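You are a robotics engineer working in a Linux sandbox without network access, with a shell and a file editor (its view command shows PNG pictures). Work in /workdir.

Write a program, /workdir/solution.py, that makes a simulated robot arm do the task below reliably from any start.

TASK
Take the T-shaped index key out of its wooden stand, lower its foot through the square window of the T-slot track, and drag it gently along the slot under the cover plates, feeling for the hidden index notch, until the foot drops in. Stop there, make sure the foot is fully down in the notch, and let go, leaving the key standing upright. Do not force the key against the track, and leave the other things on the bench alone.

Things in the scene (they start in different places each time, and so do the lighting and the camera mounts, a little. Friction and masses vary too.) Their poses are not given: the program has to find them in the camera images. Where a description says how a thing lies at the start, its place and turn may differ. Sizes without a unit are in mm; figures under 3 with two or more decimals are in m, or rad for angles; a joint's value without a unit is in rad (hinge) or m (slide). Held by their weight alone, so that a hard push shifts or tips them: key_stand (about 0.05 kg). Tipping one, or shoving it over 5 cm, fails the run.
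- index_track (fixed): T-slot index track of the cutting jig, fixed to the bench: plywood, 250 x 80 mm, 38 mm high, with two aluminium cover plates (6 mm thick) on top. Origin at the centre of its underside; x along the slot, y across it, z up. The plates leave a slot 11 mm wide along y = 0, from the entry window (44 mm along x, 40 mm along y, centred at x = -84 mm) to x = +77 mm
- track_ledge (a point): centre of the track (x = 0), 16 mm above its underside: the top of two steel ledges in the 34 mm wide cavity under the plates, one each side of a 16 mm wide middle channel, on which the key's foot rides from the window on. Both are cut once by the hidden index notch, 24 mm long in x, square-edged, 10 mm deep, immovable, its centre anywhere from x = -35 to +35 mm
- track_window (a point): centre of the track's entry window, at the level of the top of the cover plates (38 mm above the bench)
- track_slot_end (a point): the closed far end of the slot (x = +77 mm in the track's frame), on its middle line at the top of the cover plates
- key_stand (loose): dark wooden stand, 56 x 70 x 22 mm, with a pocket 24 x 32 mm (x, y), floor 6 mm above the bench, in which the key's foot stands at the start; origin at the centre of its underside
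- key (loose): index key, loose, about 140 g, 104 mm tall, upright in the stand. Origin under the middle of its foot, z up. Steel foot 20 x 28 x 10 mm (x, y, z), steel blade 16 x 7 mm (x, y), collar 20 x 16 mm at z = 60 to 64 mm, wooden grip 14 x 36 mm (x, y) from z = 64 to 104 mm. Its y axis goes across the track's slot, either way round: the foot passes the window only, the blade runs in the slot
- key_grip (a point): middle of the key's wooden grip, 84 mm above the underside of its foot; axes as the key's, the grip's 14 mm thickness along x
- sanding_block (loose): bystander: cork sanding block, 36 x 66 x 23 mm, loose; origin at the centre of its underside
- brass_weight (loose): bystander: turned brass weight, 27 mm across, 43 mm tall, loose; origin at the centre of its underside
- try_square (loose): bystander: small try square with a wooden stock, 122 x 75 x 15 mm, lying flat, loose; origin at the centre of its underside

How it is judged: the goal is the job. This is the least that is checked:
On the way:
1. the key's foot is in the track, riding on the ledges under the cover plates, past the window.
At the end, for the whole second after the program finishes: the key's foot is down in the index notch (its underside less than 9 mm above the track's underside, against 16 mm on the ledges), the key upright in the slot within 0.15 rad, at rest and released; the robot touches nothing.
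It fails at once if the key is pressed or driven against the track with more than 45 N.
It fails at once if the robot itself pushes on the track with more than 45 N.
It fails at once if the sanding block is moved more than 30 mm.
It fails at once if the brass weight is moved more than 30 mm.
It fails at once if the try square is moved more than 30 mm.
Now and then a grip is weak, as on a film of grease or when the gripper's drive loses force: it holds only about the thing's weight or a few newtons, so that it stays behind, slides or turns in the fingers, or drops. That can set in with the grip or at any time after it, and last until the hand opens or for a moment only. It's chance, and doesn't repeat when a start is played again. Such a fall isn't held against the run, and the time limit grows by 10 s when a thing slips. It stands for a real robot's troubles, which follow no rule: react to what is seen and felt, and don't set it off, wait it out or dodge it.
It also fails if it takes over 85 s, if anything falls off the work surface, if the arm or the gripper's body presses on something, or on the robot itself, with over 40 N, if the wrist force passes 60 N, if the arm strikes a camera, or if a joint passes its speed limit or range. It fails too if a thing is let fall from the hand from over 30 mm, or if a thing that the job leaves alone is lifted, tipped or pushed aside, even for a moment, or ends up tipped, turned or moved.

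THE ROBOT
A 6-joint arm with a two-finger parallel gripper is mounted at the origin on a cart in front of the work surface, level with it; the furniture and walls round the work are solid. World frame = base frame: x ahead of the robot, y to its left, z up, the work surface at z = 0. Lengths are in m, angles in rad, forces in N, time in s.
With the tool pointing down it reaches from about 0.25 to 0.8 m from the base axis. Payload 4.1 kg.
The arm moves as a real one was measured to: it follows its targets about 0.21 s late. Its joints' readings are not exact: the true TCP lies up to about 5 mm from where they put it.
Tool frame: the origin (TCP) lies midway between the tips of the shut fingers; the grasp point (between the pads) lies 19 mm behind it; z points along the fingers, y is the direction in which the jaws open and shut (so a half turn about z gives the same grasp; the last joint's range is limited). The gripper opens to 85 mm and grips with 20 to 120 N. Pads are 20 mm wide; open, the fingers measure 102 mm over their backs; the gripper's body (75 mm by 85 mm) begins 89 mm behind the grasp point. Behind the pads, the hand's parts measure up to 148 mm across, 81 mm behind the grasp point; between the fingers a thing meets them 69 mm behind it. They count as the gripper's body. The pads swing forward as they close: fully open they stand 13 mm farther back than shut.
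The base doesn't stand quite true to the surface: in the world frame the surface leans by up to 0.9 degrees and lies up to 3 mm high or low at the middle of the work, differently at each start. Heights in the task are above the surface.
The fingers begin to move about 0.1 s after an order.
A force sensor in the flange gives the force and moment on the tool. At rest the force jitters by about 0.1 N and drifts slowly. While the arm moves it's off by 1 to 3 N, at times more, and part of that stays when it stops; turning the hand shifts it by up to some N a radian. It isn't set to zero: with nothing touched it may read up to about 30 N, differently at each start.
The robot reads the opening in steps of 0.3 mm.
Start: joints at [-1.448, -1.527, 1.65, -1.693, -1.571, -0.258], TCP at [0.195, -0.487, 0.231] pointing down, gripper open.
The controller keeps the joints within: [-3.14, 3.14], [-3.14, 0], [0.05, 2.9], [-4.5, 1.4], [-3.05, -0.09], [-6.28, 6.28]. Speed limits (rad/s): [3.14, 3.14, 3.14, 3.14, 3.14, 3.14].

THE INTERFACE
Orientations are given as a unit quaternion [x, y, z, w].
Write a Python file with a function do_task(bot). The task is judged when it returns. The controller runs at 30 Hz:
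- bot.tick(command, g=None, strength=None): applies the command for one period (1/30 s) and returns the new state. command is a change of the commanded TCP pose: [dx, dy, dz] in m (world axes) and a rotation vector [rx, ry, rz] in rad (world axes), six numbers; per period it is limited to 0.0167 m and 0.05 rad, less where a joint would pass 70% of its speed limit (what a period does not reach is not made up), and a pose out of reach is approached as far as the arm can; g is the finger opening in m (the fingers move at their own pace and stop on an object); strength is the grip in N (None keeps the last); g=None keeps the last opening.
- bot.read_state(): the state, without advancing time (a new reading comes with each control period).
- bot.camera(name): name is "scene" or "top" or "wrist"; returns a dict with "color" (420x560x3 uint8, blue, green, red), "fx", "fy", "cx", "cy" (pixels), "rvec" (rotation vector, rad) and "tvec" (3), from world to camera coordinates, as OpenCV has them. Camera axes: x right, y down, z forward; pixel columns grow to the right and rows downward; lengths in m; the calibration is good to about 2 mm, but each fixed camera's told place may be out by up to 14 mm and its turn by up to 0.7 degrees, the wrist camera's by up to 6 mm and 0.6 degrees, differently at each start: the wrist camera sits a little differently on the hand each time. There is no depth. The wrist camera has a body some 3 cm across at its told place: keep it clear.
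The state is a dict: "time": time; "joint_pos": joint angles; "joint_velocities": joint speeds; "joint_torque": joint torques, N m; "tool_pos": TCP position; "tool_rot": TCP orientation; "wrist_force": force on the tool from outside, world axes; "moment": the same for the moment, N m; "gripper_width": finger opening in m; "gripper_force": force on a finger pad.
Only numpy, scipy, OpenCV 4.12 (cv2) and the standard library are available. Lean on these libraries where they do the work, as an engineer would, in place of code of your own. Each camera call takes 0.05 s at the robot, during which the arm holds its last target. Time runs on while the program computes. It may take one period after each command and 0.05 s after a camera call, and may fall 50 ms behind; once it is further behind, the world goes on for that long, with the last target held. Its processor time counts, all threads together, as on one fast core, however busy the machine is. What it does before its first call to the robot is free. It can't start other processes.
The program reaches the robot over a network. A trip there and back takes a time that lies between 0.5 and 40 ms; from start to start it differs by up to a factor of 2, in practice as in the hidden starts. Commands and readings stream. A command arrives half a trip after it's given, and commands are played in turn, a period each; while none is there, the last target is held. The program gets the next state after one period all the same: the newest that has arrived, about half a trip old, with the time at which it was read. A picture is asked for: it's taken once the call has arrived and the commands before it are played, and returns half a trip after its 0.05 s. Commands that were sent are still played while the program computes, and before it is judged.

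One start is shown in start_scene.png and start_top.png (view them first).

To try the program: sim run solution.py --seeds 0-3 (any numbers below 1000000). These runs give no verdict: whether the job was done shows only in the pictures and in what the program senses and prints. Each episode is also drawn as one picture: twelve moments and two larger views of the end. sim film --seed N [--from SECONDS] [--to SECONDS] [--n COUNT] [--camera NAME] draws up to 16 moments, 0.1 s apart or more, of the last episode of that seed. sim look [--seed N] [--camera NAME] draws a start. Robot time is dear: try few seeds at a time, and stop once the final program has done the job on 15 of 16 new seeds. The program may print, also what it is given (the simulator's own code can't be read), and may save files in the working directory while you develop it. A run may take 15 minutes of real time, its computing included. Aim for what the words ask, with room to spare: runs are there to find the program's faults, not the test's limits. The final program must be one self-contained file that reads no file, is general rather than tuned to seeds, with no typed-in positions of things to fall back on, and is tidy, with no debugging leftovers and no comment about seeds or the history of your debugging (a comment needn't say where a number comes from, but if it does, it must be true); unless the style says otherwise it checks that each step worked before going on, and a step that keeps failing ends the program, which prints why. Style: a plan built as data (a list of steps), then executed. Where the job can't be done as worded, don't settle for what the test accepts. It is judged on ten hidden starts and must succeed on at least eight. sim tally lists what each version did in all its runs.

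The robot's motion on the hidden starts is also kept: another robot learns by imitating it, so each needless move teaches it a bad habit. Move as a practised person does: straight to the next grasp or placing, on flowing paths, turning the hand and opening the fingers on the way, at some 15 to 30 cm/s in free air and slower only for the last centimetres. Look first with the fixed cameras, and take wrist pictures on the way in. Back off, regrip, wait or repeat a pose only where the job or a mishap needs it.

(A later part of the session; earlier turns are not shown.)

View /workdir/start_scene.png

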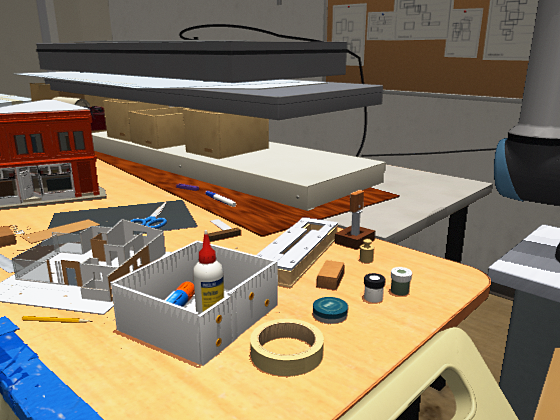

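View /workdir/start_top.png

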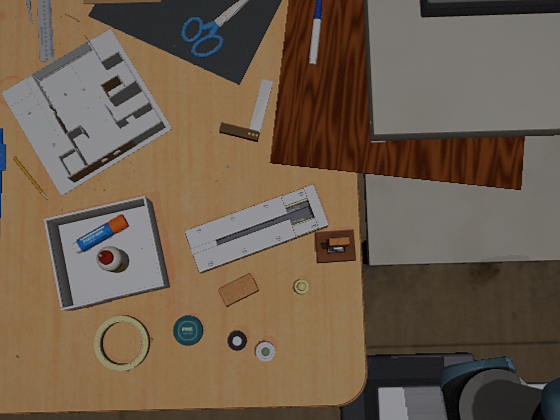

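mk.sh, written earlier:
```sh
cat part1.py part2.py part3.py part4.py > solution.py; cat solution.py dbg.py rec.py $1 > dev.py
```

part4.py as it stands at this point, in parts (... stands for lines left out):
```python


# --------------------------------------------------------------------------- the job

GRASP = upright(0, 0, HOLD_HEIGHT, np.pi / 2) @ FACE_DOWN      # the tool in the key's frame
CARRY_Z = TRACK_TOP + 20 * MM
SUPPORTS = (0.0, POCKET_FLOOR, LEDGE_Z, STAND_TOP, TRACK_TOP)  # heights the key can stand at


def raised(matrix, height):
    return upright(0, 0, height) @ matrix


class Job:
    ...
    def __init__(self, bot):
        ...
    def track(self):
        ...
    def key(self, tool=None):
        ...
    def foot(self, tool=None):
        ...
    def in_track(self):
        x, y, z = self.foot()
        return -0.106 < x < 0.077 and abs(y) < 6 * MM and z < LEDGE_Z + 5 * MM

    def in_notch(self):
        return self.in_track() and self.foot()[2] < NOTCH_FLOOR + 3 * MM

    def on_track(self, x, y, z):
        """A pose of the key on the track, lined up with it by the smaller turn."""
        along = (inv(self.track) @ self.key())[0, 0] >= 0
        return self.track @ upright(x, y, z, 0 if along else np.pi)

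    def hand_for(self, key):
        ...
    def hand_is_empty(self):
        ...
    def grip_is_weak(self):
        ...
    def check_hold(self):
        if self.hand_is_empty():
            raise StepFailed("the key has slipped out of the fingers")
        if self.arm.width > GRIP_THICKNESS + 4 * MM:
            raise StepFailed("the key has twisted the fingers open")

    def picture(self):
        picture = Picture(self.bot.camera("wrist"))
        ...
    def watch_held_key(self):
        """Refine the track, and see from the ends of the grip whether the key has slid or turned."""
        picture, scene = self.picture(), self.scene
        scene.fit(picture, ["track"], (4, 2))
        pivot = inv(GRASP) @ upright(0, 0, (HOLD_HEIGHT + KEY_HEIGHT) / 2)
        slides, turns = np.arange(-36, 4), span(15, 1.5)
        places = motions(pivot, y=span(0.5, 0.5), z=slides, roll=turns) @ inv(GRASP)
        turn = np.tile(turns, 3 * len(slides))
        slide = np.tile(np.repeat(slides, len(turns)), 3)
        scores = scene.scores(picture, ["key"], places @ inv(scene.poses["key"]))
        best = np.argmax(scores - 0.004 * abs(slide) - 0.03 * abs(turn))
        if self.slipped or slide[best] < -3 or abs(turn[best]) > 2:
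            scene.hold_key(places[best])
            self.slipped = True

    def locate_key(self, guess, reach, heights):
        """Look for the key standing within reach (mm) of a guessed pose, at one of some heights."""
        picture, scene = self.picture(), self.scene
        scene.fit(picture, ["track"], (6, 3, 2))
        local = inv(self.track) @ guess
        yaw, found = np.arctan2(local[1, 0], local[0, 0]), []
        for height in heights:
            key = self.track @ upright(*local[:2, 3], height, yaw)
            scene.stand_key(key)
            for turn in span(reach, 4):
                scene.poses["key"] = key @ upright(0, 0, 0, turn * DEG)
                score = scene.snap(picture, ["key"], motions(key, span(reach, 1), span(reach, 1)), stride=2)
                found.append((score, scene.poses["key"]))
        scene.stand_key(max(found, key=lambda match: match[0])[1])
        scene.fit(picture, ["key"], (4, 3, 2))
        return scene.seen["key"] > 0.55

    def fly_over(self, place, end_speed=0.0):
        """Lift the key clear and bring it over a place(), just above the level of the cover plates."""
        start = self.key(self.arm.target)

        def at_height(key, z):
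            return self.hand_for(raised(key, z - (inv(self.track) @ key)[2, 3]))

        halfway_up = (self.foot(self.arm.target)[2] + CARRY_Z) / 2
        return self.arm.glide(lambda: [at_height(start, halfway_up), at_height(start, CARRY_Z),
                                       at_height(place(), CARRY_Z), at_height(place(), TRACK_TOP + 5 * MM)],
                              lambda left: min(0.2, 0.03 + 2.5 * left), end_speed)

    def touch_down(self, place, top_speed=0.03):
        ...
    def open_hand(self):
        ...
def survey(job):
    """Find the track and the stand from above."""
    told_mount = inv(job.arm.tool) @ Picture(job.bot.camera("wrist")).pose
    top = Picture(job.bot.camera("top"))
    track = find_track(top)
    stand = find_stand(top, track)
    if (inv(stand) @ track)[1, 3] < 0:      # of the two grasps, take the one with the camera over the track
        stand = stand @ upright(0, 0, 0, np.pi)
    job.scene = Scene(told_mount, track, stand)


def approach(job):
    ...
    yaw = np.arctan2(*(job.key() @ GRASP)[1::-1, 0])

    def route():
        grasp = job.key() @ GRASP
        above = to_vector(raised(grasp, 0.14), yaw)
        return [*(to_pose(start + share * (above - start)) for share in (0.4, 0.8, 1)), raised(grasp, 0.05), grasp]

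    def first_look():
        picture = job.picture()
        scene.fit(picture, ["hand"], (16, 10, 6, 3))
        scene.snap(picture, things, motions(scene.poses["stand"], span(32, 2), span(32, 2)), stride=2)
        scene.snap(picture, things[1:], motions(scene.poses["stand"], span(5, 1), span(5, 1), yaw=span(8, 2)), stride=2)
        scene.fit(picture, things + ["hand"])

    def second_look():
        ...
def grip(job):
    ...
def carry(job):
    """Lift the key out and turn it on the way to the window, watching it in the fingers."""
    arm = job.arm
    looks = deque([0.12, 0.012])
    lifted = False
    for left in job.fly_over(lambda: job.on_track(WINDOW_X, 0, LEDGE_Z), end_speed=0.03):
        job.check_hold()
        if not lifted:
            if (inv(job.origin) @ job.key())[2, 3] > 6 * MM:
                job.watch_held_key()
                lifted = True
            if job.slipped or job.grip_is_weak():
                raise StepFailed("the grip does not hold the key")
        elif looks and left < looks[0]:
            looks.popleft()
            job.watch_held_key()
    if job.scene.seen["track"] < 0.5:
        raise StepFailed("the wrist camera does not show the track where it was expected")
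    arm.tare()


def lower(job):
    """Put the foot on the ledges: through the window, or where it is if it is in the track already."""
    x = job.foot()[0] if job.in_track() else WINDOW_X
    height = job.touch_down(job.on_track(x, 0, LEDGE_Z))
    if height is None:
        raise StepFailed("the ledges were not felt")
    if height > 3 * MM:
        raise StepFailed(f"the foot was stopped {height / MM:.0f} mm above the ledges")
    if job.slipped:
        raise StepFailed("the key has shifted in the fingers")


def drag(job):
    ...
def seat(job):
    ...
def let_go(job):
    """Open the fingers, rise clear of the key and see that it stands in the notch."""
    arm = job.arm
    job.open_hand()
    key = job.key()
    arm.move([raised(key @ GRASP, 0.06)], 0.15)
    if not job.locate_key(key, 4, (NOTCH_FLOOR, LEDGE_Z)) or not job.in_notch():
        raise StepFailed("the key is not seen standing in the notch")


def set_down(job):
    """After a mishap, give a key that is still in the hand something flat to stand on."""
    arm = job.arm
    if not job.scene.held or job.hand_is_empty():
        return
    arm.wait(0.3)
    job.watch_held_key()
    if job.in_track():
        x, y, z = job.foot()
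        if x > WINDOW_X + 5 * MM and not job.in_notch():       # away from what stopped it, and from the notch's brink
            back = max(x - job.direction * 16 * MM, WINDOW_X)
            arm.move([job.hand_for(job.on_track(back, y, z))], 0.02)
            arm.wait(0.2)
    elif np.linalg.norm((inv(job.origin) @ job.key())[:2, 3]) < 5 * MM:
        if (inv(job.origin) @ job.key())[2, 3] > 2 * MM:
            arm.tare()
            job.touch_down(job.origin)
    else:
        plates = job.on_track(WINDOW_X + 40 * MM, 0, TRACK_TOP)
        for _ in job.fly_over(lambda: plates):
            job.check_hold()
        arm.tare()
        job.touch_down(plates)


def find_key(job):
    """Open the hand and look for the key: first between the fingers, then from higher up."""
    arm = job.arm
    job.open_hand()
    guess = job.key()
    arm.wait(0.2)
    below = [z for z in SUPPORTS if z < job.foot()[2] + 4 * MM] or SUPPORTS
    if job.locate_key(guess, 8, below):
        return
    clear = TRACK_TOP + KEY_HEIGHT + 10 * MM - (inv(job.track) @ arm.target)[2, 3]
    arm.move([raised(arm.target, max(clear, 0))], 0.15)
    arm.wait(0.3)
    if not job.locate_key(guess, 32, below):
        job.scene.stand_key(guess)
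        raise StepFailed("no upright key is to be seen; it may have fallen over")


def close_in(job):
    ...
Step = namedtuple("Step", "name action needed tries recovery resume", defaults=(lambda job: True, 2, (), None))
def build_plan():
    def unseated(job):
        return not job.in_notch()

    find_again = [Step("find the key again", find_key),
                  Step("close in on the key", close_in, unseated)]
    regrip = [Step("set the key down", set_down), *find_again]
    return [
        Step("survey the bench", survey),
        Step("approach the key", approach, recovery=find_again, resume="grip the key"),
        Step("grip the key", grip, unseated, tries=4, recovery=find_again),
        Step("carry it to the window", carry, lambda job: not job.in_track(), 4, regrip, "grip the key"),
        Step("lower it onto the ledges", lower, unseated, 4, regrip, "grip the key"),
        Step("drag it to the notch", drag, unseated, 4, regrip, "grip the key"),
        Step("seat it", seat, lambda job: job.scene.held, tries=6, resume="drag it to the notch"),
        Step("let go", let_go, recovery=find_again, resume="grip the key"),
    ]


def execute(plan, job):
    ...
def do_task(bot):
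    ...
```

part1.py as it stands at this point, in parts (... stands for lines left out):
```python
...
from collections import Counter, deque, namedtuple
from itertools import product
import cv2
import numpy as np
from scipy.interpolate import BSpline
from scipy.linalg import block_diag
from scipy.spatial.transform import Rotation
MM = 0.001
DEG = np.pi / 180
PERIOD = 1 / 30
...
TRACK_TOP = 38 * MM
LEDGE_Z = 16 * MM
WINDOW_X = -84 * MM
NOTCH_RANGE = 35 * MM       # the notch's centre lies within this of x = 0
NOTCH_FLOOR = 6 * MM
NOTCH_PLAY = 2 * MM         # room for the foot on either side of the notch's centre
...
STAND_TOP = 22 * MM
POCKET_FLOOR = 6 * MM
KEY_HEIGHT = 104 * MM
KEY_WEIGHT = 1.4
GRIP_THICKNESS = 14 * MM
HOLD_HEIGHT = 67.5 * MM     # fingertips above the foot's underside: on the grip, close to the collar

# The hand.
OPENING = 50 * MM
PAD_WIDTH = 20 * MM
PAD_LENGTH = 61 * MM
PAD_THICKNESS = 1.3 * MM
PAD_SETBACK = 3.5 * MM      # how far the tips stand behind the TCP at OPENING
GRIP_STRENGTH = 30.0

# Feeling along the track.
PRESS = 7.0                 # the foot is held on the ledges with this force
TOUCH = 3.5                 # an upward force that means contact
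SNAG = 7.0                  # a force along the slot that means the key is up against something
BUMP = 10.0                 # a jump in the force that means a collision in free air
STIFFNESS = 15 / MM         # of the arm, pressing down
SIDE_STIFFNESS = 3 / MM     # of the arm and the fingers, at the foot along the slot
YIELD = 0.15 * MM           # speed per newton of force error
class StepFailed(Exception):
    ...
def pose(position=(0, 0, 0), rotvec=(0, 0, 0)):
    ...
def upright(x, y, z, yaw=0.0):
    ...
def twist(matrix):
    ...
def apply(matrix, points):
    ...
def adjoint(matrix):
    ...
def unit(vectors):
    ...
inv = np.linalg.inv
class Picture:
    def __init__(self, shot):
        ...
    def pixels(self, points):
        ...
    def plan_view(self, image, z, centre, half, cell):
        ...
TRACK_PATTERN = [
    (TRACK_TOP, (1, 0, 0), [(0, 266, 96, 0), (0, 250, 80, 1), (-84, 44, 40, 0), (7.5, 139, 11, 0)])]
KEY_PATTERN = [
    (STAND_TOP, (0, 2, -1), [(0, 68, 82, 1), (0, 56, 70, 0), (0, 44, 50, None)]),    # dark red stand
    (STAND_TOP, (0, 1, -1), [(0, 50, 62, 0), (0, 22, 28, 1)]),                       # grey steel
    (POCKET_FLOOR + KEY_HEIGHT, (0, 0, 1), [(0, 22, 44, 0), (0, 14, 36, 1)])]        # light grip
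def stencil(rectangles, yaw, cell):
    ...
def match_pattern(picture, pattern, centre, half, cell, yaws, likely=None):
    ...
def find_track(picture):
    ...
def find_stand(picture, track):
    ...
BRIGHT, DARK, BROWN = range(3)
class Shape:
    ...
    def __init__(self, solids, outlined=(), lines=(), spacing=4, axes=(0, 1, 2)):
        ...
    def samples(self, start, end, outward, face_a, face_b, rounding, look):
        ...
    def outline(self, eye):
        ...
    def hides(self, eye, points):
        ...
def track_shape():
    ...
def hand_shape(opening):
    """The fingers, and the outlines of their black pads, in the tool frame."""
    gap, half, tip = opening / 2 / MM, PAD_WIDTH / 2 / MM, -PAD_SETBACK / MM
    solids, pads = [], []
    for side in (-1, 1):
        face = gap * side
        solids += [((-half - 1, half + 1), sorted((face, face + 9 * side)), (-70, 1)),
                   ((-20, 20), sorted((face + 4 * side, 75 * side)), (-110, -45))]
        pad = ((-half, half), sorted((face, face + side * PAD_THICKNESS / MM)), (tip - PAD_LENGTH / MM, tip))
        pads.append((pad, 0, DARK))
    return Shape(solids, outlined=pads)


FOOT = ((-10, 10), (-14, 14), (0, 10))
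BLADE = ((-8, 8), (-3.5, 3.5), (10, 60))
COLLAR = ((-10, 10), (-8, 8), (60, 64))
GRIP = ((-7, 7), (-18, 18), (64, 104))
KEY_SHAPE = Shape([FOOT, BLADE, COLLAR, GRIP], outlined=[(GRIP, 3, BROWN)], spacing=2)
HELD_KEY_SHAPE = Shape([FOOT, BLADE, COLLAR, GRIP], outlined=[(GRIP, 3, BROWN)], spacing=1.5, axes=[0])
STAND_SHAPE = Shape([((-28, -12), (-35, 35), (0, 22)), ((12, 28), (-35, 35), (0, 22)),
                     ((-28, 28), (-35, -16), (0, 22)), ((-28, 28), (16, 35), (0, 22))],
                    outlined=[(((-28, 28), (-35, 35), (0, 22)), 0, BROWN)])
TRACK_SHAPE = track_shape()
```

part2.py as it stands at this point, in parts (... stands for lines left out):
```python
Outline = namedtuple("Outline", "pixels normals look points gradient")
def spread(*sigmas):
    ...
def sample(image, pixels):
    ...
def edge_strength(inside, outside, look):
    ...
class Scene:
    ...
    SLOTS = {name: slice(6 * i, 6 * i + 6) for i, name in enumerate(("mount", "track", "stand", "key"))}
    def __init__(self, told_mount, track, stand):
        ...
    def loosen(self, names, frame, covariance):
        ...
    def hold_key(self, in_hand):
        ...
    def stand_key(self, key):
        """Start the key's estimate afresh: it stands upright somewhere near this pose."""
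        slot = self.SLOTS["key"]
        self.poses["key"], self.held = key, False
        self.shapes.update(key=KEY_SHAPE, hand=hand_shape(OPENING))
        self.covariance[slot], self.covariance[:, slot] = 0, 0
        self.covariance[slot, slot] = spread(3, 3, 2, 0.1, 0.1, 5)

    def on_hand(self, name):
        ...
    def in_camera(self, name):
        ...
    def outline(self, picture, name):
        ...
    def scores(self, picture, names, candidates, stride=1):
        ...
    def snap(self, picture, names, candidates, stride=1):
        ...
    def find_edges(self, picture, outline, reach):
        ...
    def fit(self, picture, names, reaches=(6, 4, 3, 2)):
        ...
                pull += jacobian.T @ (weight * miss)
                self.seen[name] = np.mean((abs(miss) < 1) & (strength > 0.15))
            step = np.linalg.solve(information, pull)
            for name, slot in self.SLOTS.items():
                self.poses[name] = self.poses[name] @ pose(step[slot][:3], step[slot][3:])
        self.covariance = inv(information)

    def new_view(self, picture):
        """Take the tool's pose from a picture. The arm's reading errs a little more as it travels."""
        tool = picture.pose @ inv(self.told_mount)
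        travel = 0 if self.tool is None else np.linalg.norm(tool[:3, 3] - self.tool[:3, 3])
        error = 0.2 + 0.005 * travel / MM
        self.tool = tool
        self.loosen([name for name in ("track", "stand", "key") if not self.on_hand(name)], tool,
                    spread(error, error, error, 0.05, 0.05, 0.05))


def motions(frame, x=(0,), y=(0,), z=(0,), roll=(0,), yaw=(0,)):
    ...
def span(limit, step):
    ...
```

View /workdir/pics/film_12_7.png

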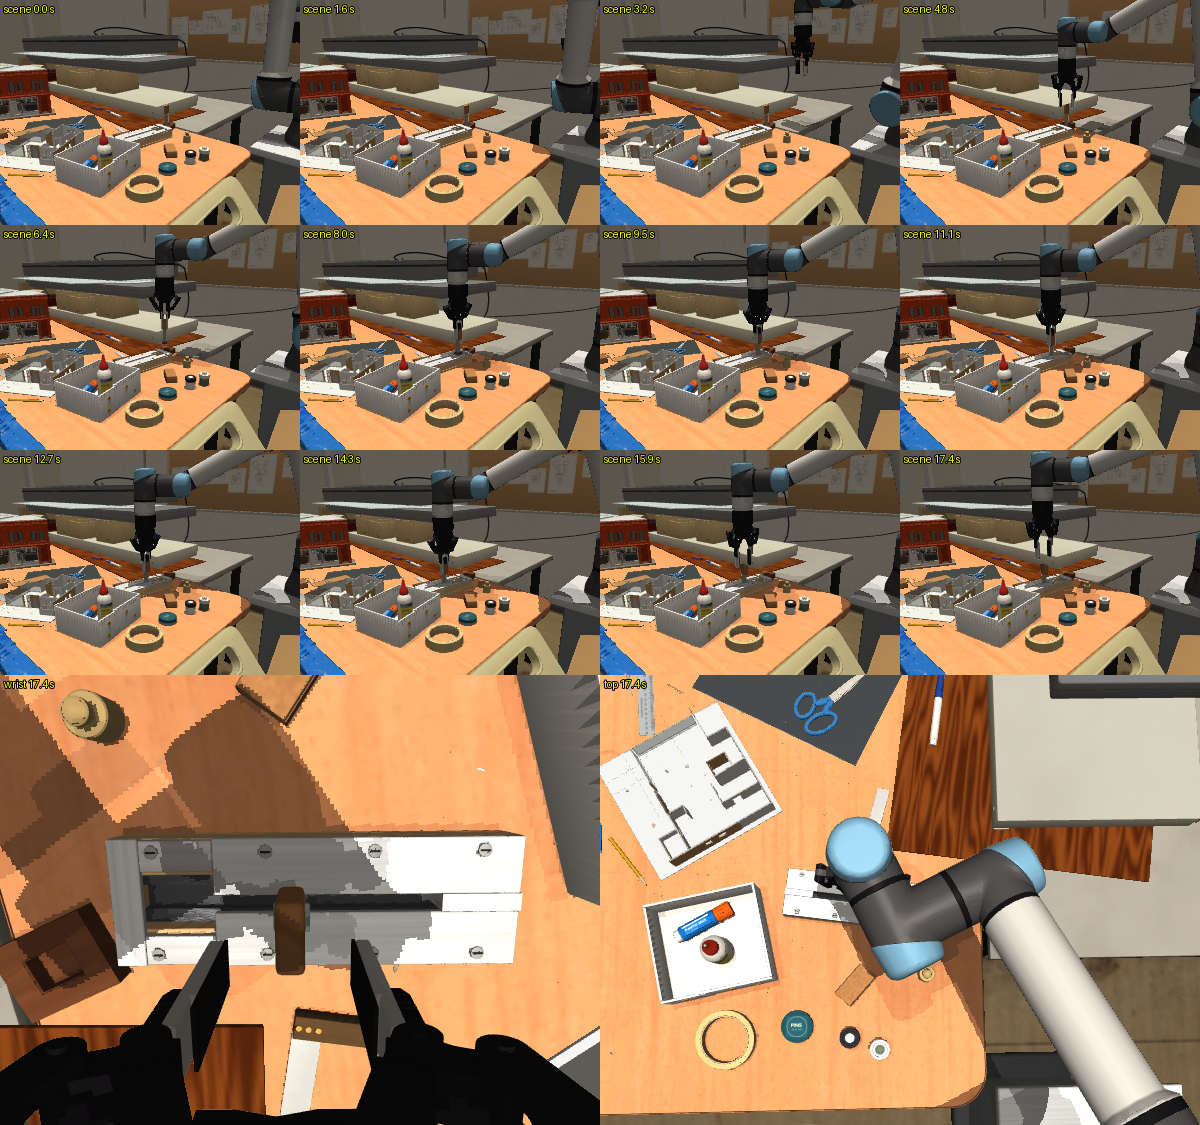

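```bash
cd /workdir; python3 - <<'E'
s=open('part4.py').read()
s=s.replace('''        raise StepFailed("the key has shifted in the fingers")
''','''        raise StepFailed("the key has shifted in the fingers")
    job.scene.hold_key(job.scene.poses["key"] @ upright(0, 0, -height))     # touch is truer than sight
''')
open('part4.py','w').write(s)
E
cat > short.sh <<'E'
sed -E "s/\{'hand': ([0-9.]+), 'track': ([0-9.]+), 'stand': ([0-9.]+), 'key': ([0-9.]+)\}/h\1 t\2 s\3 k\4/; s/peaks.*: \{/{/" | grep -v -e printed -e drawn -e 'survey the'
E
sh mk.sh; sim run dev.py --seeds 11-18 | sh short.sh
```

```text
seed 11: ran (20.27 s, 0.42 s of it while the program computed)
  {'wrist_N': 7.86, 'joint_speed': 0.26}
        0.0 approach the k foot [-134.6   -94.34    6.09] F [5.2 3.8 2.6] pad 0 h0.93 t1.0 s0.37 k0.35
    Could not approach the key: the wrist camera does not show the key where it was expected. Trying again.
        4.3 find the key a foot [-138.33  -94.4     2.56] F [4.1 0.4 1.9] pad 0 h0.93 t1.0 s0.37 k1.0
        4.6 close in on th foot [-138.33  -94.4     2.56] F [4.2 1.4 1.5] pad 0 h0.93 t1.0 s0.37 k1.0
        5.6 grip the key   foot [-138.21  -94.67    3.01] F [1.2 1.4 9.8] pad 0 h0.93 t1.0 s0.37 k1.0
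        6.1 carry it to th foot [-138.33  -94.39    3.02] F [0.5 1.4 7.9] pad 4 h0.93 t1.0 s0.37 k1.0
    Could not carry it to the window: the key has twisted the fingers open. Trying again.
        6.3 set the key do foot [-138.31  -94.53    5.05] F [1.2 1.1 5.7] pad 2 h0.93 t1.0 s0.37 k1.0
        7.6 find the key a foot [-137.07  -94.25    5.74] F [1.2 1.1 8.7] pad 0 h0.93 t1.0 s0.37 k0.95
        8.1 close in on th foot [-137.07  -94.25    5.74] F [0.7 0.5 1.7] pad 0 h0.93 t1.0 s0.37 k0.95
        8.3 grip the key   foot [-137.03  -94.36    5.84] F [1.4 0.8 2.6] pad 0 h0.93 t1.0 s0.37 k0.95
        8.9 carry it to th foot [-86.06  -3.61  49.36] F [1.6 2.1 2.2] pad 32 h0.93 t0.65 s0.37 k0.95
       10.7 lower it onto  foot [-83.95  -0.11  16.  ] F [0.5 0.9 6.6] pad 32 h0.93 t0.65 s0.37 k0.95
       13.1 drag it to the foot [-26.81  -0.14  15.49] F [2.2 1.6 9.1] pad 32 h0.93 t0.65 s0.37 k0.95
       16.0 seat it        foot [-24.73   0.25   5.88] F [1.2 1.2 6. ] pad 32 h0.93 t0.98 s0.37 k0.95
       17.8 let go         foot [-24.41   0.44   5.96] F [1.8 1.7 8.7] pad 0 h0.93 t0.97 s0.37 k1.0
    The key stands in the notch, at x = -24 mm along the track.
    data/r_109_19297.pkl
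seed 12: ran (19.07 s, 0.36 s of it while the program computed)
  {'wrist_N': 5.98, 'joint_speed': 0.39}
        0.0 approach the k foot [-79.21 141.51   5.98] F [3.4 3.  1.6] pad 0 h1.0 t1.0 s1.0 k0.85
        5.0 grip the key   foot [-79.22 141.28   6.23] F [0.5 0.7 5.2] pad 0 h1.0 t1.0 s1.0 k0.85
        5.6 carry it to th foot [-84.42   3.12  47.84] F [2.1 2.7 5. ] pad 37 h1.0 t0.99 s1.0 k0.85
        7.8 lower it onto  foot [-84.    -0.13  16.  ] F [1.4 0.8 5.4] pad 37 h1.0 t0.99 s1.0 k0.85
       10.0 drag it to the foot [ 0.7  -0.35 15.53] F [2.3 1.2 7.8] pad 37 h1.0 t0.99 s1.0 k0.85
       14.9 seat it        foot [ 2.42 -0.22  5.57] F [1.  1.2 5.3] pad 37 h1.0 t0.93 s1.0 k0.85
       16.7 let go         foot [ 3.6  -1.03  6.16] F [0.9 1.3 7.2] pad 0 h1.0 t0.97 s1.0 k1.0
    The key stands in the notch, at x = 4 mm along the track.
    data/r_62_19288.pkl
seed 13: ran (20.47 s, 0.54 s of it while the program computed)
  {'wrist_N': 6.73, 'joint_speed': 0.42}
        0.0 approach the k foot [-142.55   85.36    6.04] F [4.3 5.9 2.2] pad 0 h1.0 t1.0 s1.0 k0.97
        5.0 grip the key   foot [-142.52   85.13    6.28] F [0.8 1.1 4.7] pad 0 h1.0 t1.0 s1.0 k0.97
        5.7 carry it to th foot [-85.8    3.16  48.92] F [2.3 4.1 4.3] pad 32 h1.0 t0.95 s1.0 k0.97
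        7.7 lower it onto  foot [-84.    -0.06  16.  ] F [1.2 1.2 5. ] pad 32 h1.0 t0.95 s1.0 k0.97
        9.8 drag it to the foot [23.4  -0.25 15.65] F [2.3 1.2 8.4] pad 32 h1.0 t0.95 s1.0 k0.97
       16.3 seat it        foot [25.26 -0.12  6.26] F [1.2 1.8 5.3] pad 32 h1.0 t0.77 s1.0 k0.97
       18.0 let go         foot [25.26 -0.05  6.88] F [0.8 2.5 7.9] pad 0 h1.0 t0.82 s1.0 k1.0
    The key stands in the notch, at x = 25 mm along the track.
    data/r_39_19291.pkl
seed 14: ran (19.81 s, 0.38 s of it while the program computed)
  {'wrist_N': 7.21, 'joint_speed': 0.36}
        0.0 approach the k foot [-165.51   91.95    6.01] F [3.1 3.  2.3] pad 0 h1.0 t1.0 s1.0 k1.0
        5.0 grip the key   foot [-165.52   91.8     6.18] F [0.8 1.4 3.5] pad 0 h1.0 t1.0 s1.0 k1.0
          slip 6.67 [ 0.  -0.5 -5.   0.   0.   0. ]
          slip 7.48 [ 0.  -0.5 -5.   0.   0.   0. ]
        5.6 carry it to th foot [-86.13   2.62  48.39] F [1.4 1.9 3.7] pad 10 h1.0 t0.94 s1.0 k1.0
        7.8 lower it onto  foot [-83.98  -0.11  14.88] F [1.  1.4 5.7] pad 38 h1.0 t0.94 s1.0 k1.0
    Could not lower it onto the ledges: the key has shifted in the fingers. Trying again.
          slip 10.73 [ 0. -0. -4.  0.  0.  0.]
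       10.4 set the key do foot [-83.92   0.02  15.79] F [0.3 1.2 7.8] pad 38 h1.0 t0.91 s1.0 k1.0
       10.7 find the key a foot [-83.64  -0.48  16.19] F [0.3 1.1 7.2] pad 0 h1.0 t0.88 s1.0 k1.0
       11.3 close in on th foot [-83.64  -0.48  16.19] F [0.3 0.5 2.1] pad 0 h1.0 t0.88 s1.0 k1.0
       11.5 grip the key   foot [-83.62  -0.66  16.4 ] F [0.3 0.4 3.3] pad 0 h1.0 t0.88 s1.0 k1.0
       12.1 lower it onto  foot [-83.61  -0.66  16.  ] F [0.4 0.3 4.1] pad 37 h1.0 t0.88 s1.0 k1.0
       12.3 drag it to the foot [-20.18  -0.38  15.64] F [ 2.2  1.1 16. ] pad 10 h1.0 t0.88 s1.0 k1.0
       15.6 seat it        foot [-18.56  -0.34   5.66] F [0.8 1.1 6. ] pad 38 h1.0 t0.86 s1.0 k1.0
       17.4 let go         foot [-18.54   0.04   6.57] F [1.  1.4 8.1] pad 0 h1.0 t0.8 s1.0 k1.0
    The key stands in the notch, at x = -19 mm along the track.
    data/r_90_19291.pkl
seed 15: ran (22.62 s, 0.37 s of it while the program computed)
  {'wrist_N': 6.98, 'joint_speed': 0.37}
        0.0 approach the k foot [-179.02   54.77    5.99] F [4.7 4.9 2. ] pad 0 h0.2 t1.0 s0.48 k0.68
        4.9 grip the key   foot [-178.99   54.76    6.09] F [0.5 1.7 3.5] pad 0 h0.2 t1.0 s0.48 k0.68
          slip 5.86 [ -0.   -0.5 -22.    0.    0.    0. ]
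        5.5 carry it to th foot [-180.15   55.41   -9.54] F [0.9 1.6 3.5] pad 33 h0.2 t0.89 s0.48 k0.68
    Could not carry it to the window: the grip does not hold the key. Trying again.
          slip 6.23 [  0.    0.5 -17.    0.    0.    0. ]
        5.9 set the key do foot [-179.5    55.37    2.54] F [1.  1.2 1. ] pad 33 h0.2 t1.0 s0.48 k0.68
        8.9 find the key a foot [-186.96   56.59    7.13] F [0.6 0.7 2. ] pad 0 h0.2 t1.0 s0.48 k0.89
        9.4 close in on th foot [-186.96   56.59    7.13] F [0.9 0.7 2. ] pad 0 h0.2 t1.0 s0.48 k0.89
        9.8 grip the key   foot [-186.9    56.48    7.32] F [0.7 1.8 5.3] pad 0 h0.2 t1.0 s0.48 k0.89
       10.4 carry it to th foot [-86.53   1.46  48.23] F [2.1 3.1 5. ] pad 32 h0.2 t0.0 s0.48 k0.89
    Could not carry it to the window: the wrist camera does not show the track where it was expected. Trying again.
       12.6 set the key do foot [-44.01  -0.15  40.08] F [1.5 0.9 4.4] pad 32 h0.2 t0.04 s0.48 k0.89
       14.6 find the key a foot [-47.59  -1.25  39.72] F [0.6 0.7 5.2] pad 0 h0.2 t0.01 s0.48 k0.96
       15.1 close in on th foot [-47.59  -1.25  39.72] F [0.4 0.2 2. ] pad 0 h0.2 t0.01 s0.48 k0.96
       15.3 grip the key   foot [-47.57  -1.22  39.69] F [1.1 0.7 1.6] pad 0 h0.2 t0.01 s0.48 k0.96
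       15.9 carry it to th foot [-81.32  -0.12  51.06] F [1.2 1.1 2.1] pad 34 h0.2 t0.0 s0.48 k0.96
    Could not carry it to the window: the wrist camera does not show the track where it was expected. Trying again.
       16.9 set the key do foot [-43.95  -0.14  40.21] F [1.1 1.3 6.3] pad 34 h0.2 t0.02 s0.48 k0.96
       18.9 find the key a foot [-48.22  -0.01  40.41] F [1.5 1.3 8.5] pad 0 h0.2 t0.15 s0.48 k0.98
       19.4 close in on th foot [-48.22  -0.01  40.41] F [0.3 0.4 0.9] pad 0 h0.2 t0.15 s0.48 k0.98
       19.6 grip the key   foot [-48.21   0.    40.4 ] F [2.4 0.6 1.8] pad 0 h0.2 t0.15 s0.48 k0.98
       20.2 carry it to th foot [-81.12   0.01  50.47] F [1.2 0.9 1.4] pad 34 h0.2 t0.15 s0.48 k0.98
    Giving up: could not carry it to the window: the wrist camera does not show the track where it was expected.
    data/r_29_19334.pkl
seed 16: ran (18.52 s, 0.4 s of it while the program computed)
  {'wrist_N': 5.26, 'joint_speed': 0.39}
        0.0 approach the k foot [-82.23 134.43   6.01] F [7.6 5.9 1.5] pad 0 h1.0 t1.0 s0.93 k0.9
        5.0 grip the key   foot [-82.21 134.26   6.2 ] F [0.6 1.3 4.6] pad 0 h1.0 t1.0 s0.93 k0.9
        5.6 carry it to th foot [-84.35   3.28  47.98] F [5.6 3.9 8.8] pad 31 h1.0 t1.0 s0.93 k0.9
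        7.9 lower it onto  foot [-84.     0.01  16.  ] F [1.3 1.3 4.5] pad 31 h1.0 t1.0 s0.93 k0.9
        9.9 drag it to the foot [-5.93 -0.25 15.51] F [1.6 1.7 7.8] pad 32 h1.0 t1.0 s0.93 k0.9
       14.3 seat it        foot [-3.92 -0.34  6.16] F [1.  1.3 4.4] pad 31 h1.0 t0.89 s0.93 k0.9
       16.1 let go         foot [-3.79  0.35  6.21] F [1.  1.4 6.4] pad 0 h1.0 t0.97 s0.93 k1.0
    The key stands in the notch, at x = -4 mm along the track.
    data/r_82_19319.pkl
seed 17: ran (21.27 s, 0.37 s of it while the program computed)
  {'wrist_N': 6.67, 'joint_speed': 0.38}
        0.0 approach the k foot [-163.1   -25.22    6.04] F [5.  2.4 3.1] pad 0 h0.99 t1.0 s0.94 k1.0
        4.9 grip the key   foot [-163.02  -25.43    6.28] F [0.7 0.8 4.3] pad 0 h0.99 t1.0 s0.94 k1.0
        5.5 carry it to th foot [-163.06  -25.27    6.35] F [0.6 0.9 4.8] pad 15 h0.99 t1.0 s0.94 k1.0
    Could not carry it to the window: the grip does not hold the key. Trying again.
          slip 5.96 [ 0. -0. -4.  0.  0.  0.]
        5.7 set the key do foot [-163.1   -25.51    7.  ] F [1.  0.5 1. ] pad 7 h0.99 t0.97 s0.94 k1.0
        6.0 find the key a foot [-163.13  -25.99    6.62] F [0.9 0.3 1.7] pad 0 h0.99 t0.97 s0.94 k0.97
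        6.5 close in on th foot [-163.13  -25.99    6.62] F [0.8 0.1 1.9] pad 0 h0.99 t0.97 s0.94 k0.97
        6.8 grip the key   foot [-163.05  -26.19    6.83] F [0.8 1.3 3.7] pad 0 h0.99 t0.97 s0.94 k0.97
        7.4 carry it to th foot [-86.22  -0.57  48.44] F [3.1 2.6 2.9] pad 32 h0.99 t0.99 s0.94 k0.97
        9.4 lower it onto  foot [-83.93  -0.13  16.  ] F [1.2 0.8 6.3] pad 32 h0.99 t0.99 s0.94 k0.97
       11.5 drag it to the foot [12.93 -0.08 15.83] F [2.4 1.2 8. ] pad 32 h0.99 t0.99 s0.94 k0.97
       17.2 seat it        foot [14.93 -0.19  6.22] F [1.1 1.7 6.1] pad 32 h0.99 t0.95 s0.94 k0.97
       18.9 let go         foot [14.3  -0.49  6.49] F [1.  2.1 7.7] pad 0 h0.99 t0.98 s0.94 k1.0
    The key stands in the notch, at x = 14 mm along the track.
    data/r_180_19321.pkl
seed 18: ran (20.05 s, 0.34 s of it while the program computed)
  {'wrist_N': 6.58, 'joint_speed': 0.42}
        0.0 approach the k foot [-118.4    97.11    6.  ] F [5.8 4.  1.9] pad 0 h1.0 t0.99 s0.93 k0.97
        4.9 grip the key   foot [-118.43   96.88    6.25] F [0.9 1.  5.4] pad 0 h1.0 t0.99 s0.93 k0.97
        5.5 carry it to th foot [-85.51   2.38  48.19] F [2.  3.4 5.7] pad 32 h1.0 t0.96 s0.93 k0.97
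        7.6 lower it onto  foot [-84.01  -0.03  16.  ] F [1.1 1.2 5.2] pad 32 h1.0 t0.96 s0.93 k0.97
        9.8 drag it to the foot [18.38 -0.11 15.49] F [2.4 1.8 8.2] pad 32 h1.0 t0.96 s0.93 k0.97
       15.9 seat it        foot [20.2  -0.26  5.33] F [0.6 0.9 5.7] pad 32 h1.0 t0.51 s0.93 k0.97
       17.6 let go         foot [20.87 -0.53  5.84] F [0.8 2.1 8.4] pad 0 h1.0 t0.74 s0.93 k1.0
    The key stands in the notch, at x = 21 mm along the track.
    data/r_77_19325.pkl
8 run
```

```bash
cd /workdir; cat > rp.py <<'E'
import sys,pickle,time,glob
exec(open('solution.py').read())
np.set_printoptions(precision=2,suppress=True,linewidth=170);cv2.setNumThreads(1)
U=np.repeat([MM,DEG],3)
def draw(sc,pic,names,box=(120,20,440,400),z=1.5):
    im=cv2.resize(pic.color.astype('u1'),None,fx=z,fy=z,interpolation=cv2.INTER_CUBIC)
    for n in names:
        for u in sc.outline(pic,n).pixels: cv2.circle(im,tuple(((u+.5)*z-.5).round().astype(int)),1,(0,255,0) if n!='key' else (255,255,0),-1)
    b=[int(v*z) for v in box];return im[b[1]:b[3],b[0]:b[2]]
def load(f):
    D=pickle.load(open(f,'rb'));s=D['s0']
    M=inv(pose(s['tool_pos'],Rotation.from_quat(s['tool_rot']).as_rotvec()))@Picture([p[2] for p in D['pics'] if p[0]=='wrist'][0]).pose
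    top=Picture([p[2] for p in D['pics'] if p[0]=='top'][0]);T=find_track(top);S=find_stand(top,T)
    if (inv(S)@T)[1,3]<0: S=S@upright(0,0,0,np.pi)
    return D,Scene(M,T,S),M
E
cat > t8.py <<'E'
exec(open('rp.py').read())
o=[]
for f in sys.argv[1:]:
    D,sc,M=load(f);pic=Picture(D['pics'][2][2]);sc.new_view(pic);W=['track','stand','key'];A=W+['hand'];r=[draw(sc,pic,A)]
    sc.fit(pic,['hand'],(16,10,6,3));print(twist(inv(M)@sc.poses['mount'])/U)
    sc.snap(pic,W,motions(sc.poses["stand"], span(32, 2), span(32, 2)), stride=2);r.append(draw(sc,pic,A))
    sc.snap(pic,W[1:], motions(sc.poses["stand"], span(5, 1), span(5, 1), yaw=span(8, 2)), stride=2);r.append(draw(sc,pic,A))
    sc.fit(pic,A);r.append(draw(sc,pic,A));o.append(np.hstack(r))
cv2.imwrite('m.png',np.vstack(o))
E
python3 t8.py data/r_109_19297.pkl data/r_29_19334.pkl
```

View /workdir/m.png

```text
[-1.29 -3.3  -2.17  0.11 -0.46  0.05]
[ 0.94  5.7   4.16 -0.18  0.17 -0.38]
```

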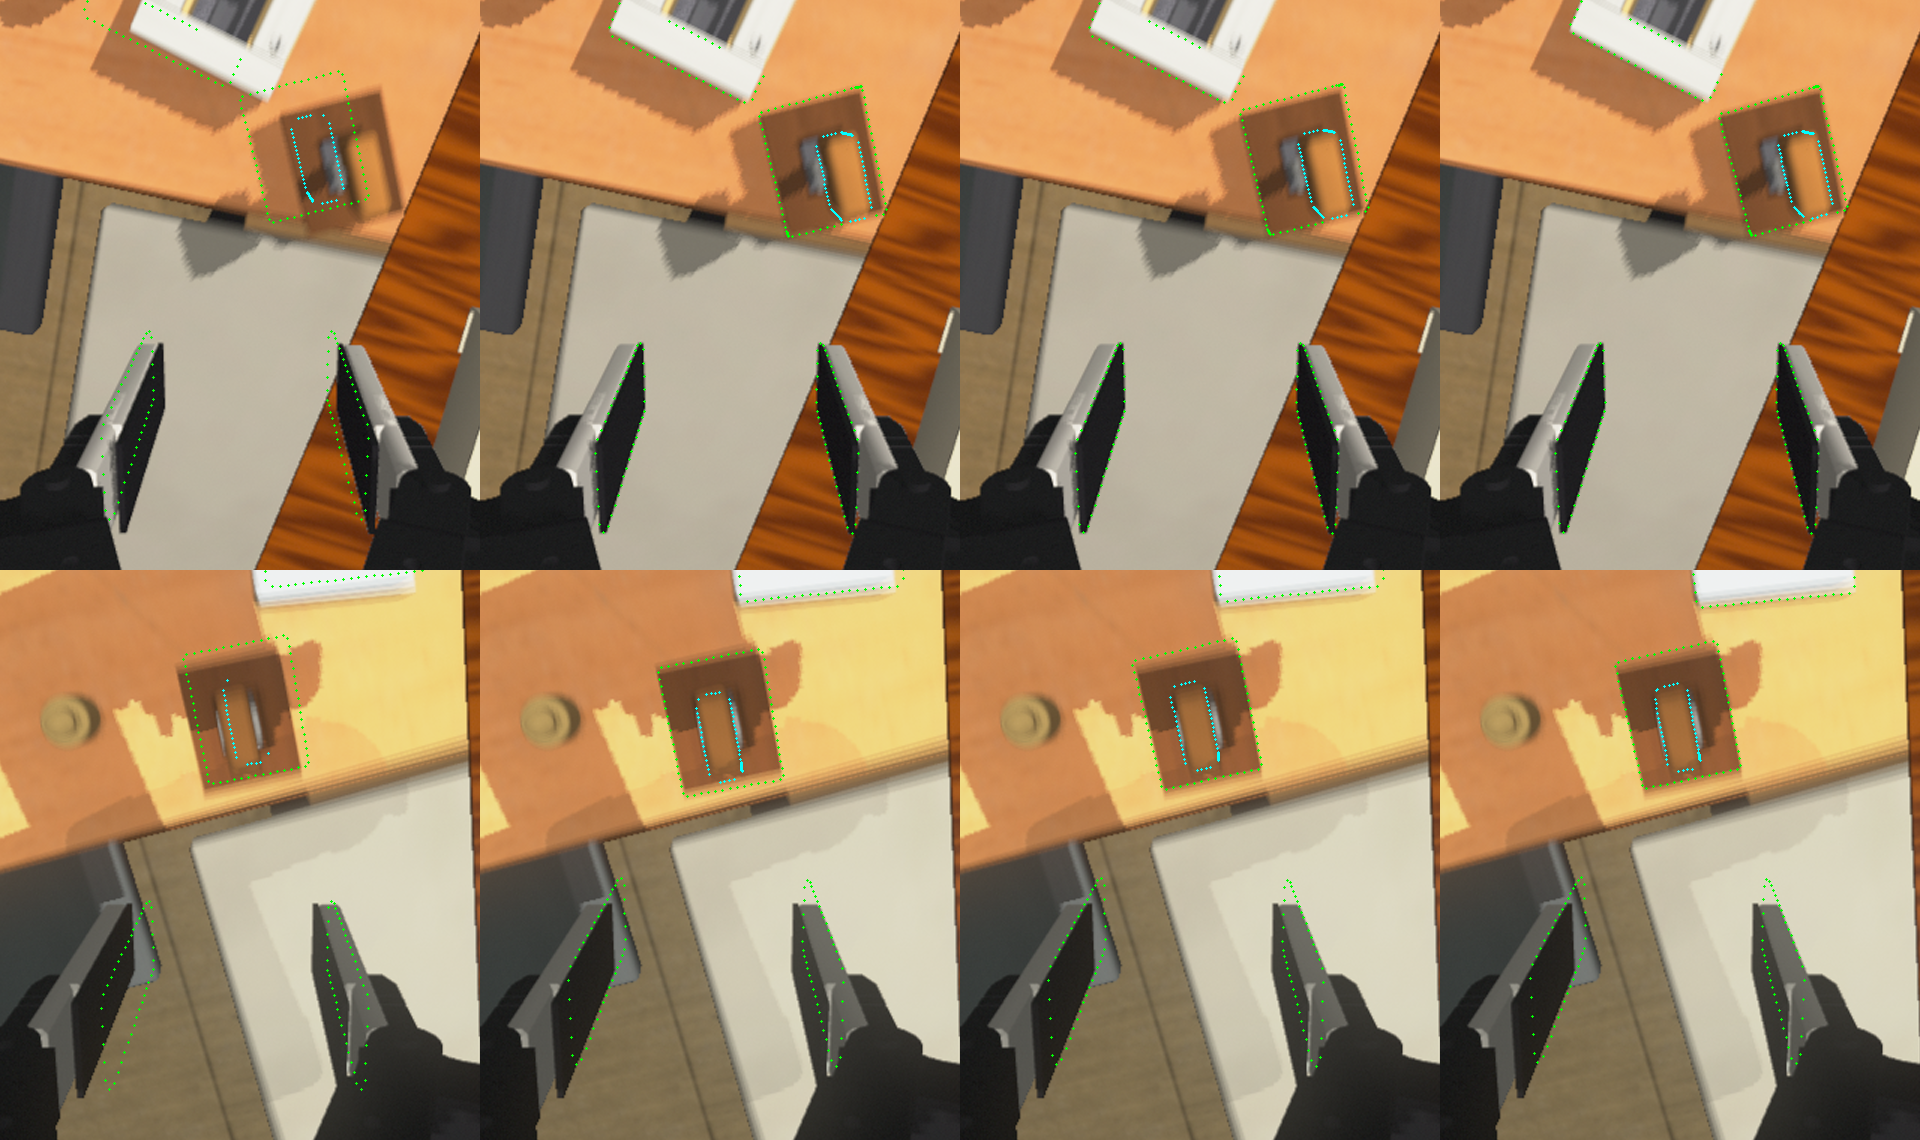

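```bash
cd /workdir; cat > t9.py <<'E'
exec(open('rp.py').read())
for f in sys.argv[1:]:
    D=pickle.load(open(f,'rb'));print(f);L=D['log'];last=None
    for c,g,s in L:
        k=(g,round(s['gripper_width']/MM/.8),round(s['gripper_force']/3))
        if k!=last and (g==0 or last is None or last[0]==0) and (s['gripper_width']<.022 or g): print(' ',round(s['time'],2),g,round(s['gripper_width']/MM,1),round(s['gripper_force'],1),'z',round(s['tool_pos'][2]/MM,1))
        last=k
E
python3 t9.py data/r_109_19297.pkl data/r_90_19291.pkl data/r_180_19321.pkl
```

```text
data/r_109_19297.pkl
  0.59 0.05 85.5 0.0 z 231.2
  6.0 0.0 20.4 0.0 z 63.3
  6.03 0.0 16.3 31.8 z 63.3
  6.07 0.0 16.3 31.1 z 63.4
  6.3 0.0 19.6 4.2 z 63.4
  6.4 0.0 13.1 17.9 z 65.7
  6.43 0.0 12.3 37.6 z 66.8
  7.62 0.05 12.3 38.3 z 65.5
  8.7 0.0 20.4 0.0 z 66.1
  8.73 0.0 15.3 1.7 z 66.2
  8.77 0.0 12.6 32.6 z 66.3
  17.94 0.05 12.6 33.5 z 65.1
data/r_90_19291.pkl
  0.55 0.05 85.5 0.0 z 231.2
  5.45 0.0 20.4 0.0 z 68.7
  5.48 0.0 15.3 1.9 z 68.6
  5.52 0.0 12.6 32.3 z 68.7
  6.1 0.0 13.7 9.6 z 88.7
  6.13 0.0 12.3 37.7 z 91.3
  10.85 0.05 12.3 38.4 z 81.8
  11.97 0.0 20.4 0.0 z 78.4
  12.0 0.0 15.3 1.3 z 78.4
  12.03 0.0 12.9 36.3 z 78.6
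  13.73 0.0 13.7 16.6 z 78.2
  13.77 0.0 13.7 12.0 z 78.2
  13.9 0.0 13.7 10.3 z 78.2
  14.27 0.0 12.6 40.4 z 78.1
  17.48 0.05 12.6 38.7 z 68.1
data/r_180_19321.pkl
  0.53 0.05 85.5 0.0 z 231.2
  5.36 0.0 19.0 0.0 z 68.5
  5.39 0.0 14.2 3.3 z 68.5
  5.42 0.0 12.9 35.1 z 68.6
  5.59 0.0 12.9 33.8 z 68.6
  5.66 0.0 13.4 14.6 z 68.7
  5.69 0.0 13.7 8.9 z 68.9
  5.83 0.0 13.7 7.4 z 71.6
  6.06 0.05 13.7 7.0 z 73.6
  7.19 0.0 19.0 0.0 z 68.8
  7.22 0.0 14.2 0.7 z 68.8
  7.26 0.0 12.6 32.3 z 68.9
  18.97 0.05 12.6 32.6 z 70.6
```

```bash
cd /workdir; python3 - <<'E'
s=open('part1.py').read()
s=s.replace("PAD_SETBACK = 3.5 * MM      # how far the tips stand behind the TCP at OPENING\n","")
s=s.replace("    gap, half, tip = opening / 2 / MM, PAD_WIDTH / 2 / MM, -PAD_SETBACK / MM\n","    gap, half = opening / 2 / MM, PAD_WIDTH / 2 / MM\n    tip = -13 * (gap / 42.5) ** 2.5         # the pads swing back as they open\n")
s=s.replace("GRIP_STRENGTH = 30.0\n","GRIP_STRENGTH = 30.0\nSQUEEZE = 70.0              # the grip once it has been felt to weaken\n")
open('part1.py','w').write(s)

s=open('part2.py').read()
s=s.replace("spread(3, 3, 2, 0.1, 0.1, 5)","spread(3, 3, 0.7, 0.1, 0.1, 5)")
s=s.replace('''    def new_view(''','''    def find_mount(self, picture, opening):
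        """A first estimate of the mount, from where the pads appear in a picture."""
        self.new_view(picture)
        self.shapes["hand"] = hand_shape(opening)
        self.snap(picture, ["hand"], motions(np.eye(4), span(10, 1), span(10, 1), span(6, 2)))
        self.poses.update(mount=inv(self.poses["hand"]) @ self.poses["mount"], hand=np.eye(4))
        self.shapes["hand"], self.tool = hand_shape(OPENING), None

    def fit_track(self, picture):
        """Refine the track's pose, searching round about if it is not where it was thought to be."""
        before = dict(self.poses), self.covariance.copy()
        self.fit(picture, ["track"], (4, 3, 2))
        if self.seen["track"] < 0.5:
            self.poses, self.covariance = before
            self.loosen(["track"], self.poses["track"], spread(3, 3, 2, 0.2, 0.2, 1))
            self.snap(picture, ["track"], motions(self.poses["track"], span(10, 1), span(10, 1), yaw=span(2, 1)), 2)
            self.fit(picture, ["track"])

    def new_view(''')
open('part2.py','w').write(s)

s=open('part4.py').read()
s=s.replace('''SUPPORTS = (0.0, POCKET_FLOOR, LEDGE_Z, STAND_TOP, TRACK_TOP)  # heights the key can stand at
''','')
s=s.replace('''            raise StepFailed("the key has twisted the fingers open")
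''','''            raise StepFailed("the key has twisted the fingers open")
        if self.grip_is_weak():
            self.arm.fingers = (0.0, SQUEEZE)
''')
s=s.replace('''        scene.fit(picture, ["track"], (4, 2))
''','''        scene.fit_track(picture)
''')
a=s.index('    def locate_key');b=s.index('    def fly_over')
s=s[:a]+'''    def supports(self, key):
        """The heights at which a key could stand at this place."""
        x, y = (inv(self.track) @ key)[:2, 3] / MM
        if abs(x) < 125 and abs(y) < 40:
            on_ledges = abs(y) < 5 and -100 < x < 72
            return [TRACK_TOP] + [LEDGE_Z] * int(on_ledges) + [NOTCH_FLOOR] * int(on_ledges and abs(x) < 42)
        x, y = abs((inv(self.scene.poses["stand"]) @ key)[:2, 3]) / MM
        if x < 28 and y < 35:
            return [STAND_TOP] + [POCKET_FLOOR] * int(x < 8 and y < 8)
        return [0.0]

    def locate_key(self, guess, reach):
        """Look for the key standing within reach (mm, and degrees of turn) of a guessed pose."""
        picture, scene = self.picture(), self.scene
        scene.fit_track(picture)
        local = inv(self.track) @ guess
        yaw = np.arctan2(local[1, 0], local[0, 0])
        around = motions(guess, span(reach, reach / 4), span(reach, reach / 4)) @ guess
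        found = [(0.0, guess)]
        for height in set().union(*map(self.supports, around)):
            key = self.track @ upright(*local[:2, 3], height, yaw)
            shifts = motions(key, span(reach, 1), span(reach, 1))
            for turn in span(reach, 4):
                scene.stand_key(key @ upright(0, 0, 0, turn * DEG))
                score = scene.snap(picture, ["key"], shifts, stride=2)
                if height in self.supports(scene.poses["key"]):
                    found.append((score, scene.poses["key"]))
        scene.stand_key(max(found, key=lambda match: match[0])[1])
        scene.fit(picture, ["key"], (4, 3, 2))
        return scene.seen["key"] > 0.6

'''+s[b:]
s=s.replace('''    """Find the track and the stand from above."""
    told_mount = inv(job.arm.tool) @ Picture(job.bot.camera("wrist")).pose
    top = Picture(job.bot.camera("top"))
''','''    """Find the track and the stand from above, and see how the wrist camera sits on the hand."""
    top, wrist = Picture(job.bot.camera("top")), Picture(job.bot.camera("wrist"))
''').replace('''    job.scene = Scene(told_mount, track, stand)
''','''    job.scene = Scene(inv(job.arm.tool) @ wrist.pose, track, stand)
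    job.scene.find_mount(wrist, job.arm.width)
''')
a=s.index('    def first_look');b=s.index('def carry')
s=s[:a]+'''    def rough_look():       # blurred by the motion, but good enough to take out the top camera's error
        scene.snap(job.picture(), things, motions(scene.poses["stand"], span(34, 2), span(34, 2)), stride=2)

    def close_look():
        picture = job.picture()
        scene.fit(picture, ["hand"])
        scene.snap(picture, things, motions(scene.poses["stand"], span(8, 1), span(8, 1)), stride=3)
        scene.snap(picture, things[1:], motions(scene.poses["stand"], span(5, 1), span(5, 1), yaw=span(8, 2)), stride=3)
        scene.fit(picture, things)
        if min(scene.seen["key"], scene.seen["hand"]) < 0.5:
            raise StepFailed("the wrist camera does not show the key and the fingers where they were expected")

    arm.fingers = (OPENING, GRIP_STRENGTH)
    looks = deque([(0.115, rough_look), (0.055, close_look)])
    for left in arm.glide(route, lambda left: min(0.3, 0.025 + 1.7 * left)):
        if looks and left < looks[0][0]:
            looks.popleft()[1]()


def grip(job):
    """See that the grip is between the pads, while the arm catches up, and close them on it."""
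    arm, scene = job.arm, job.scene
    scene.fit(job.picture(), ["track", "key"], (4, 3, 2))
    across, along, height = (inv(arm.target @ inv(GRASP)) @ job.key())[:3, 3]
    if scene.seen["key"] < 0.5 or max(abs(across), abs(along)) > 3 * MM or abs(height) > 2 * MM:
        raise StepFailed("the fingers are not in place on the grip")
    arm.fingers = (0.0, GRIP_STRENGTH)
    arm.wait(0.2)
    arm.tare()
    arm.zero[2] -= KEY_WEIGHT
    for _ in range(30):
        arm.send()
        if not job.grip_is_weak():
            break
    arm.wait(0.1)
    job.origin, job.slipped = job.key(), False
    scene.hold_key(inv(GRASP) @ upright(0, along, height))
    job.check_hold()
    if job.grip_is_weak():
        raise StepFailed("the grip is weak")


'''+s[b:]
s=s.replace('''        if not lifted:
            if (inv(job.origin) @ job.key())[2, 3] > 6 * MM:
                job.watch_held_key()
                lifted = True
            if job.slipped or job.grip_is_weak():
                raise StepFailed("the grip does not hold the key")
        elif looks and left < looks[0]:
            looks.popleft()
            job.watch_held_key()
''','''        if not lifted and (inv(job.origin) @ job.key())[2, 3] > 6 * MM:
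            job.watch_held_key()
            lifted = True
        elif lifted and looks and left < looks[0]:
            looks.popleft()
            job.watch_held_key()
        if (job.slipped or job.grip_is_weak()) and job.over_origin():
            raise StepFailed("the grip does not hold the key")
''')
s=s.replace('''    def on_track(''','''    def over_origin(self):
        """Whether the hand is still right above the place where it took the key."""
        return np.linalg.norm((inv(self.origin) @ self.arm.target)[:2, 3]) < 4 * MM

    def on_track(''')
s=s.replace("    elif np.linalg.norm((inv(job.origin) @ job.key())[:2, 3]) < 5 * MM:","    elif job.over_origin():")
s=s.replace('''    if job.slipped:
        raise StepFailed("the key has shifted in the fingers")''','''    if job.slipped or job.grip_is_weak():
        raise StepFailed("the key is not firm in the fingers")''')
s=s.replace("job.locate_key(key, 4, (NOTCH_FLOOR, LEDGE_Z))","job.locate_key(key, 4)")
s=s.replace('''    below = [z for z in SUPPORTS if z < job.foot()[2] + 4 * MM] or SUPPORTS
''','').replace(", below)",")")
open('part4.py','w').write(s)
E
sh mk.sh; cat > t10.py <<'E'
exec(open('rp.py').read())
for f in sorted(glob.glob('data/r_*')):
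    D,sc,M=load(f);w=[Picture(p[2]) for p in D['pics'] if p[0]=='wrist'];t=time.time()
    sc.find_mount(w[0],D['s0']['gripper_width']);m0=twist(inv(M)@sc.poses['mount'])/U;t0=time.time()-t;W=['track','stand','key']
    t=time.time();sc.new_view(w[1]);sc.snap(w[1],W,motions(sc.poses["stand"], span(34, 2), span(34, 2)), stride=2);t1=time.time()-t;k1=sc.poses['key'][:2,3]
    t=time.time();p=w[2];sc.new_view(p);sc.fit(p,['hand']);sc.snap(p,W,motions(sc.poses["stand"], span(8,1), span(8,1)), stride=3)
    sc.snap(p,W[1:], motions(sc.poses["stand"], span(5, 1), span(5, 1), yaw=span(8, 2)), stride=3);sc.fit(p,W)
    print(f[5:],m0[:3],twist(inv(M)@sc.poses['mount'])/U,(sc.poses['key'][:2,3]-k1)/MM,np.array(list(sc.seen.values())),np.array([t0,t1,time.time()-t]))
E
OPENBLAS_NUM_THREADS=1 python3 t10.py
```

```text
r_109_19297.pkl [-3.   -3.41 -2.89] [-1.47 -3.3  -2.21  0.13 -0.42 -0.06] [-1.6  -3.73] [0.94 1.   0.99 0.93] [0.03 0.01 0.03]
r_168_18941.pkl [-1.    2.89 -3.41] [-0.77  2.91 -2.97  0.09  0.03  0.37] [ 3.42 -2.47] [0.95 1.   1.   0.95] [0.03 0.01 0.03]
r_168_19207.pkl [-1.    2.89 -3.41] [-0.76  2.98 -2.95  0.11  0.02  0.37] [ 1.75 -2.66] [0.94 1.   0.97 0.85] [0.03 0.01 0.04]
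r_180_19321.pkl [0.   2.46 6.78] [ 0.49  2.69  5.8   0.   -0.17 -0.23] [0.3  0.32] [0.99 1.   0.94 1.  ] [0.03 0.01 0.04]
r_29_19207.pkl [-2.    4.86  1.19] [-2.46  5.1  -0.11  0.01  0.04 -0.13] [-0.78 -0.62] [0.99 1.   1.   0.9 ] [0.03 0.01 0.04]
r_29_19334.pkl [5.   0.03 4.12] [ 4.04  0.58  4.85  0.22  0.22 -0.  ] [ 0.41 -1.84] [0.96 1.   1.   0.84] [0.03 0.01 0.04]
r_39_19206.pkl [ 1.   -0.47  1.94] [ 1.52  0.07  2.55  0.16 -0.22  0.26] [-1.27  0.04] [0.93 1.   0.97 1.  ] [0.03 0.01 0.04]
r_39_19291.pkl [-4.   -0.95  3.89] [-3.45 -0.73  3.86 -0.12 -0.17 -0.08] [-1.97 -1.73] [1.   0.57 1.   0.97] [0.03 0.01 0.04]
r_5_18622.pkl [-2.   -3.89 -0.95] [-1.2  -3.84 -0.79 -0.05 -0.19 -0.14] [-2.37 -0.41] [1.   1.   1.   0.82] [0.03 0.02 0.04]
r_5_18687.pkl [-2.   -3.89 -0.95] [-1.2  -3.86 -0.81 -0.05 -0.2  -0.14] [-2.39 -0.43] [1.  1.  1.  0.8] [0.03 0.02 0.04]
r_62_19288.pkl [0.   0.99 4.36] [-1.04  1.49  5.37  0.13  0.28  0.03] [ 1.27 -0.37] [1. 1. 1. 1.] [0.03 0.01 0.04]
r_66_18688.pkl [-1.    0.02  4.12] [-1.53  0.38  3.63  0.16  0.24  0.14] [1.74 1.61] [0.99 0.95 0.97 0.97] [0.03 0.02 0.04]
r_70_19212.pkl [-3.   -1.43  5.83] [-3.03 -0.95  5.3   0.06  0.19  0.19] [-0.09 -0.15] [1. 1. 1. 1.] [0.03 0.02 0.04]
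r_77_19325.pkl [-1.99 -4.34  5.12] [-1.91 -3.96  4.12  0.02  0.06 -0.12] [-0.29 -1.33] [1.   0.99 0.94 0.97] [0.03 0.01 0.04]
r_82_19319.pkl [ 0.   -3.86  3.17] [ 0.33 -3.18  3.32  0.14 -0.06 -0.05] [0.33 1.47] [1.   1.   0.96 0.9 ] [0.03 0.01 0.04]
r_90_19291.pkl [-2.   -2.42  1.47] [-2.89 -2.34  1.48  0.02  0.27  0.03] [ 1.89 -0.72] [1. 1. 1. 1.] [0.03 0.01 0.04]
```

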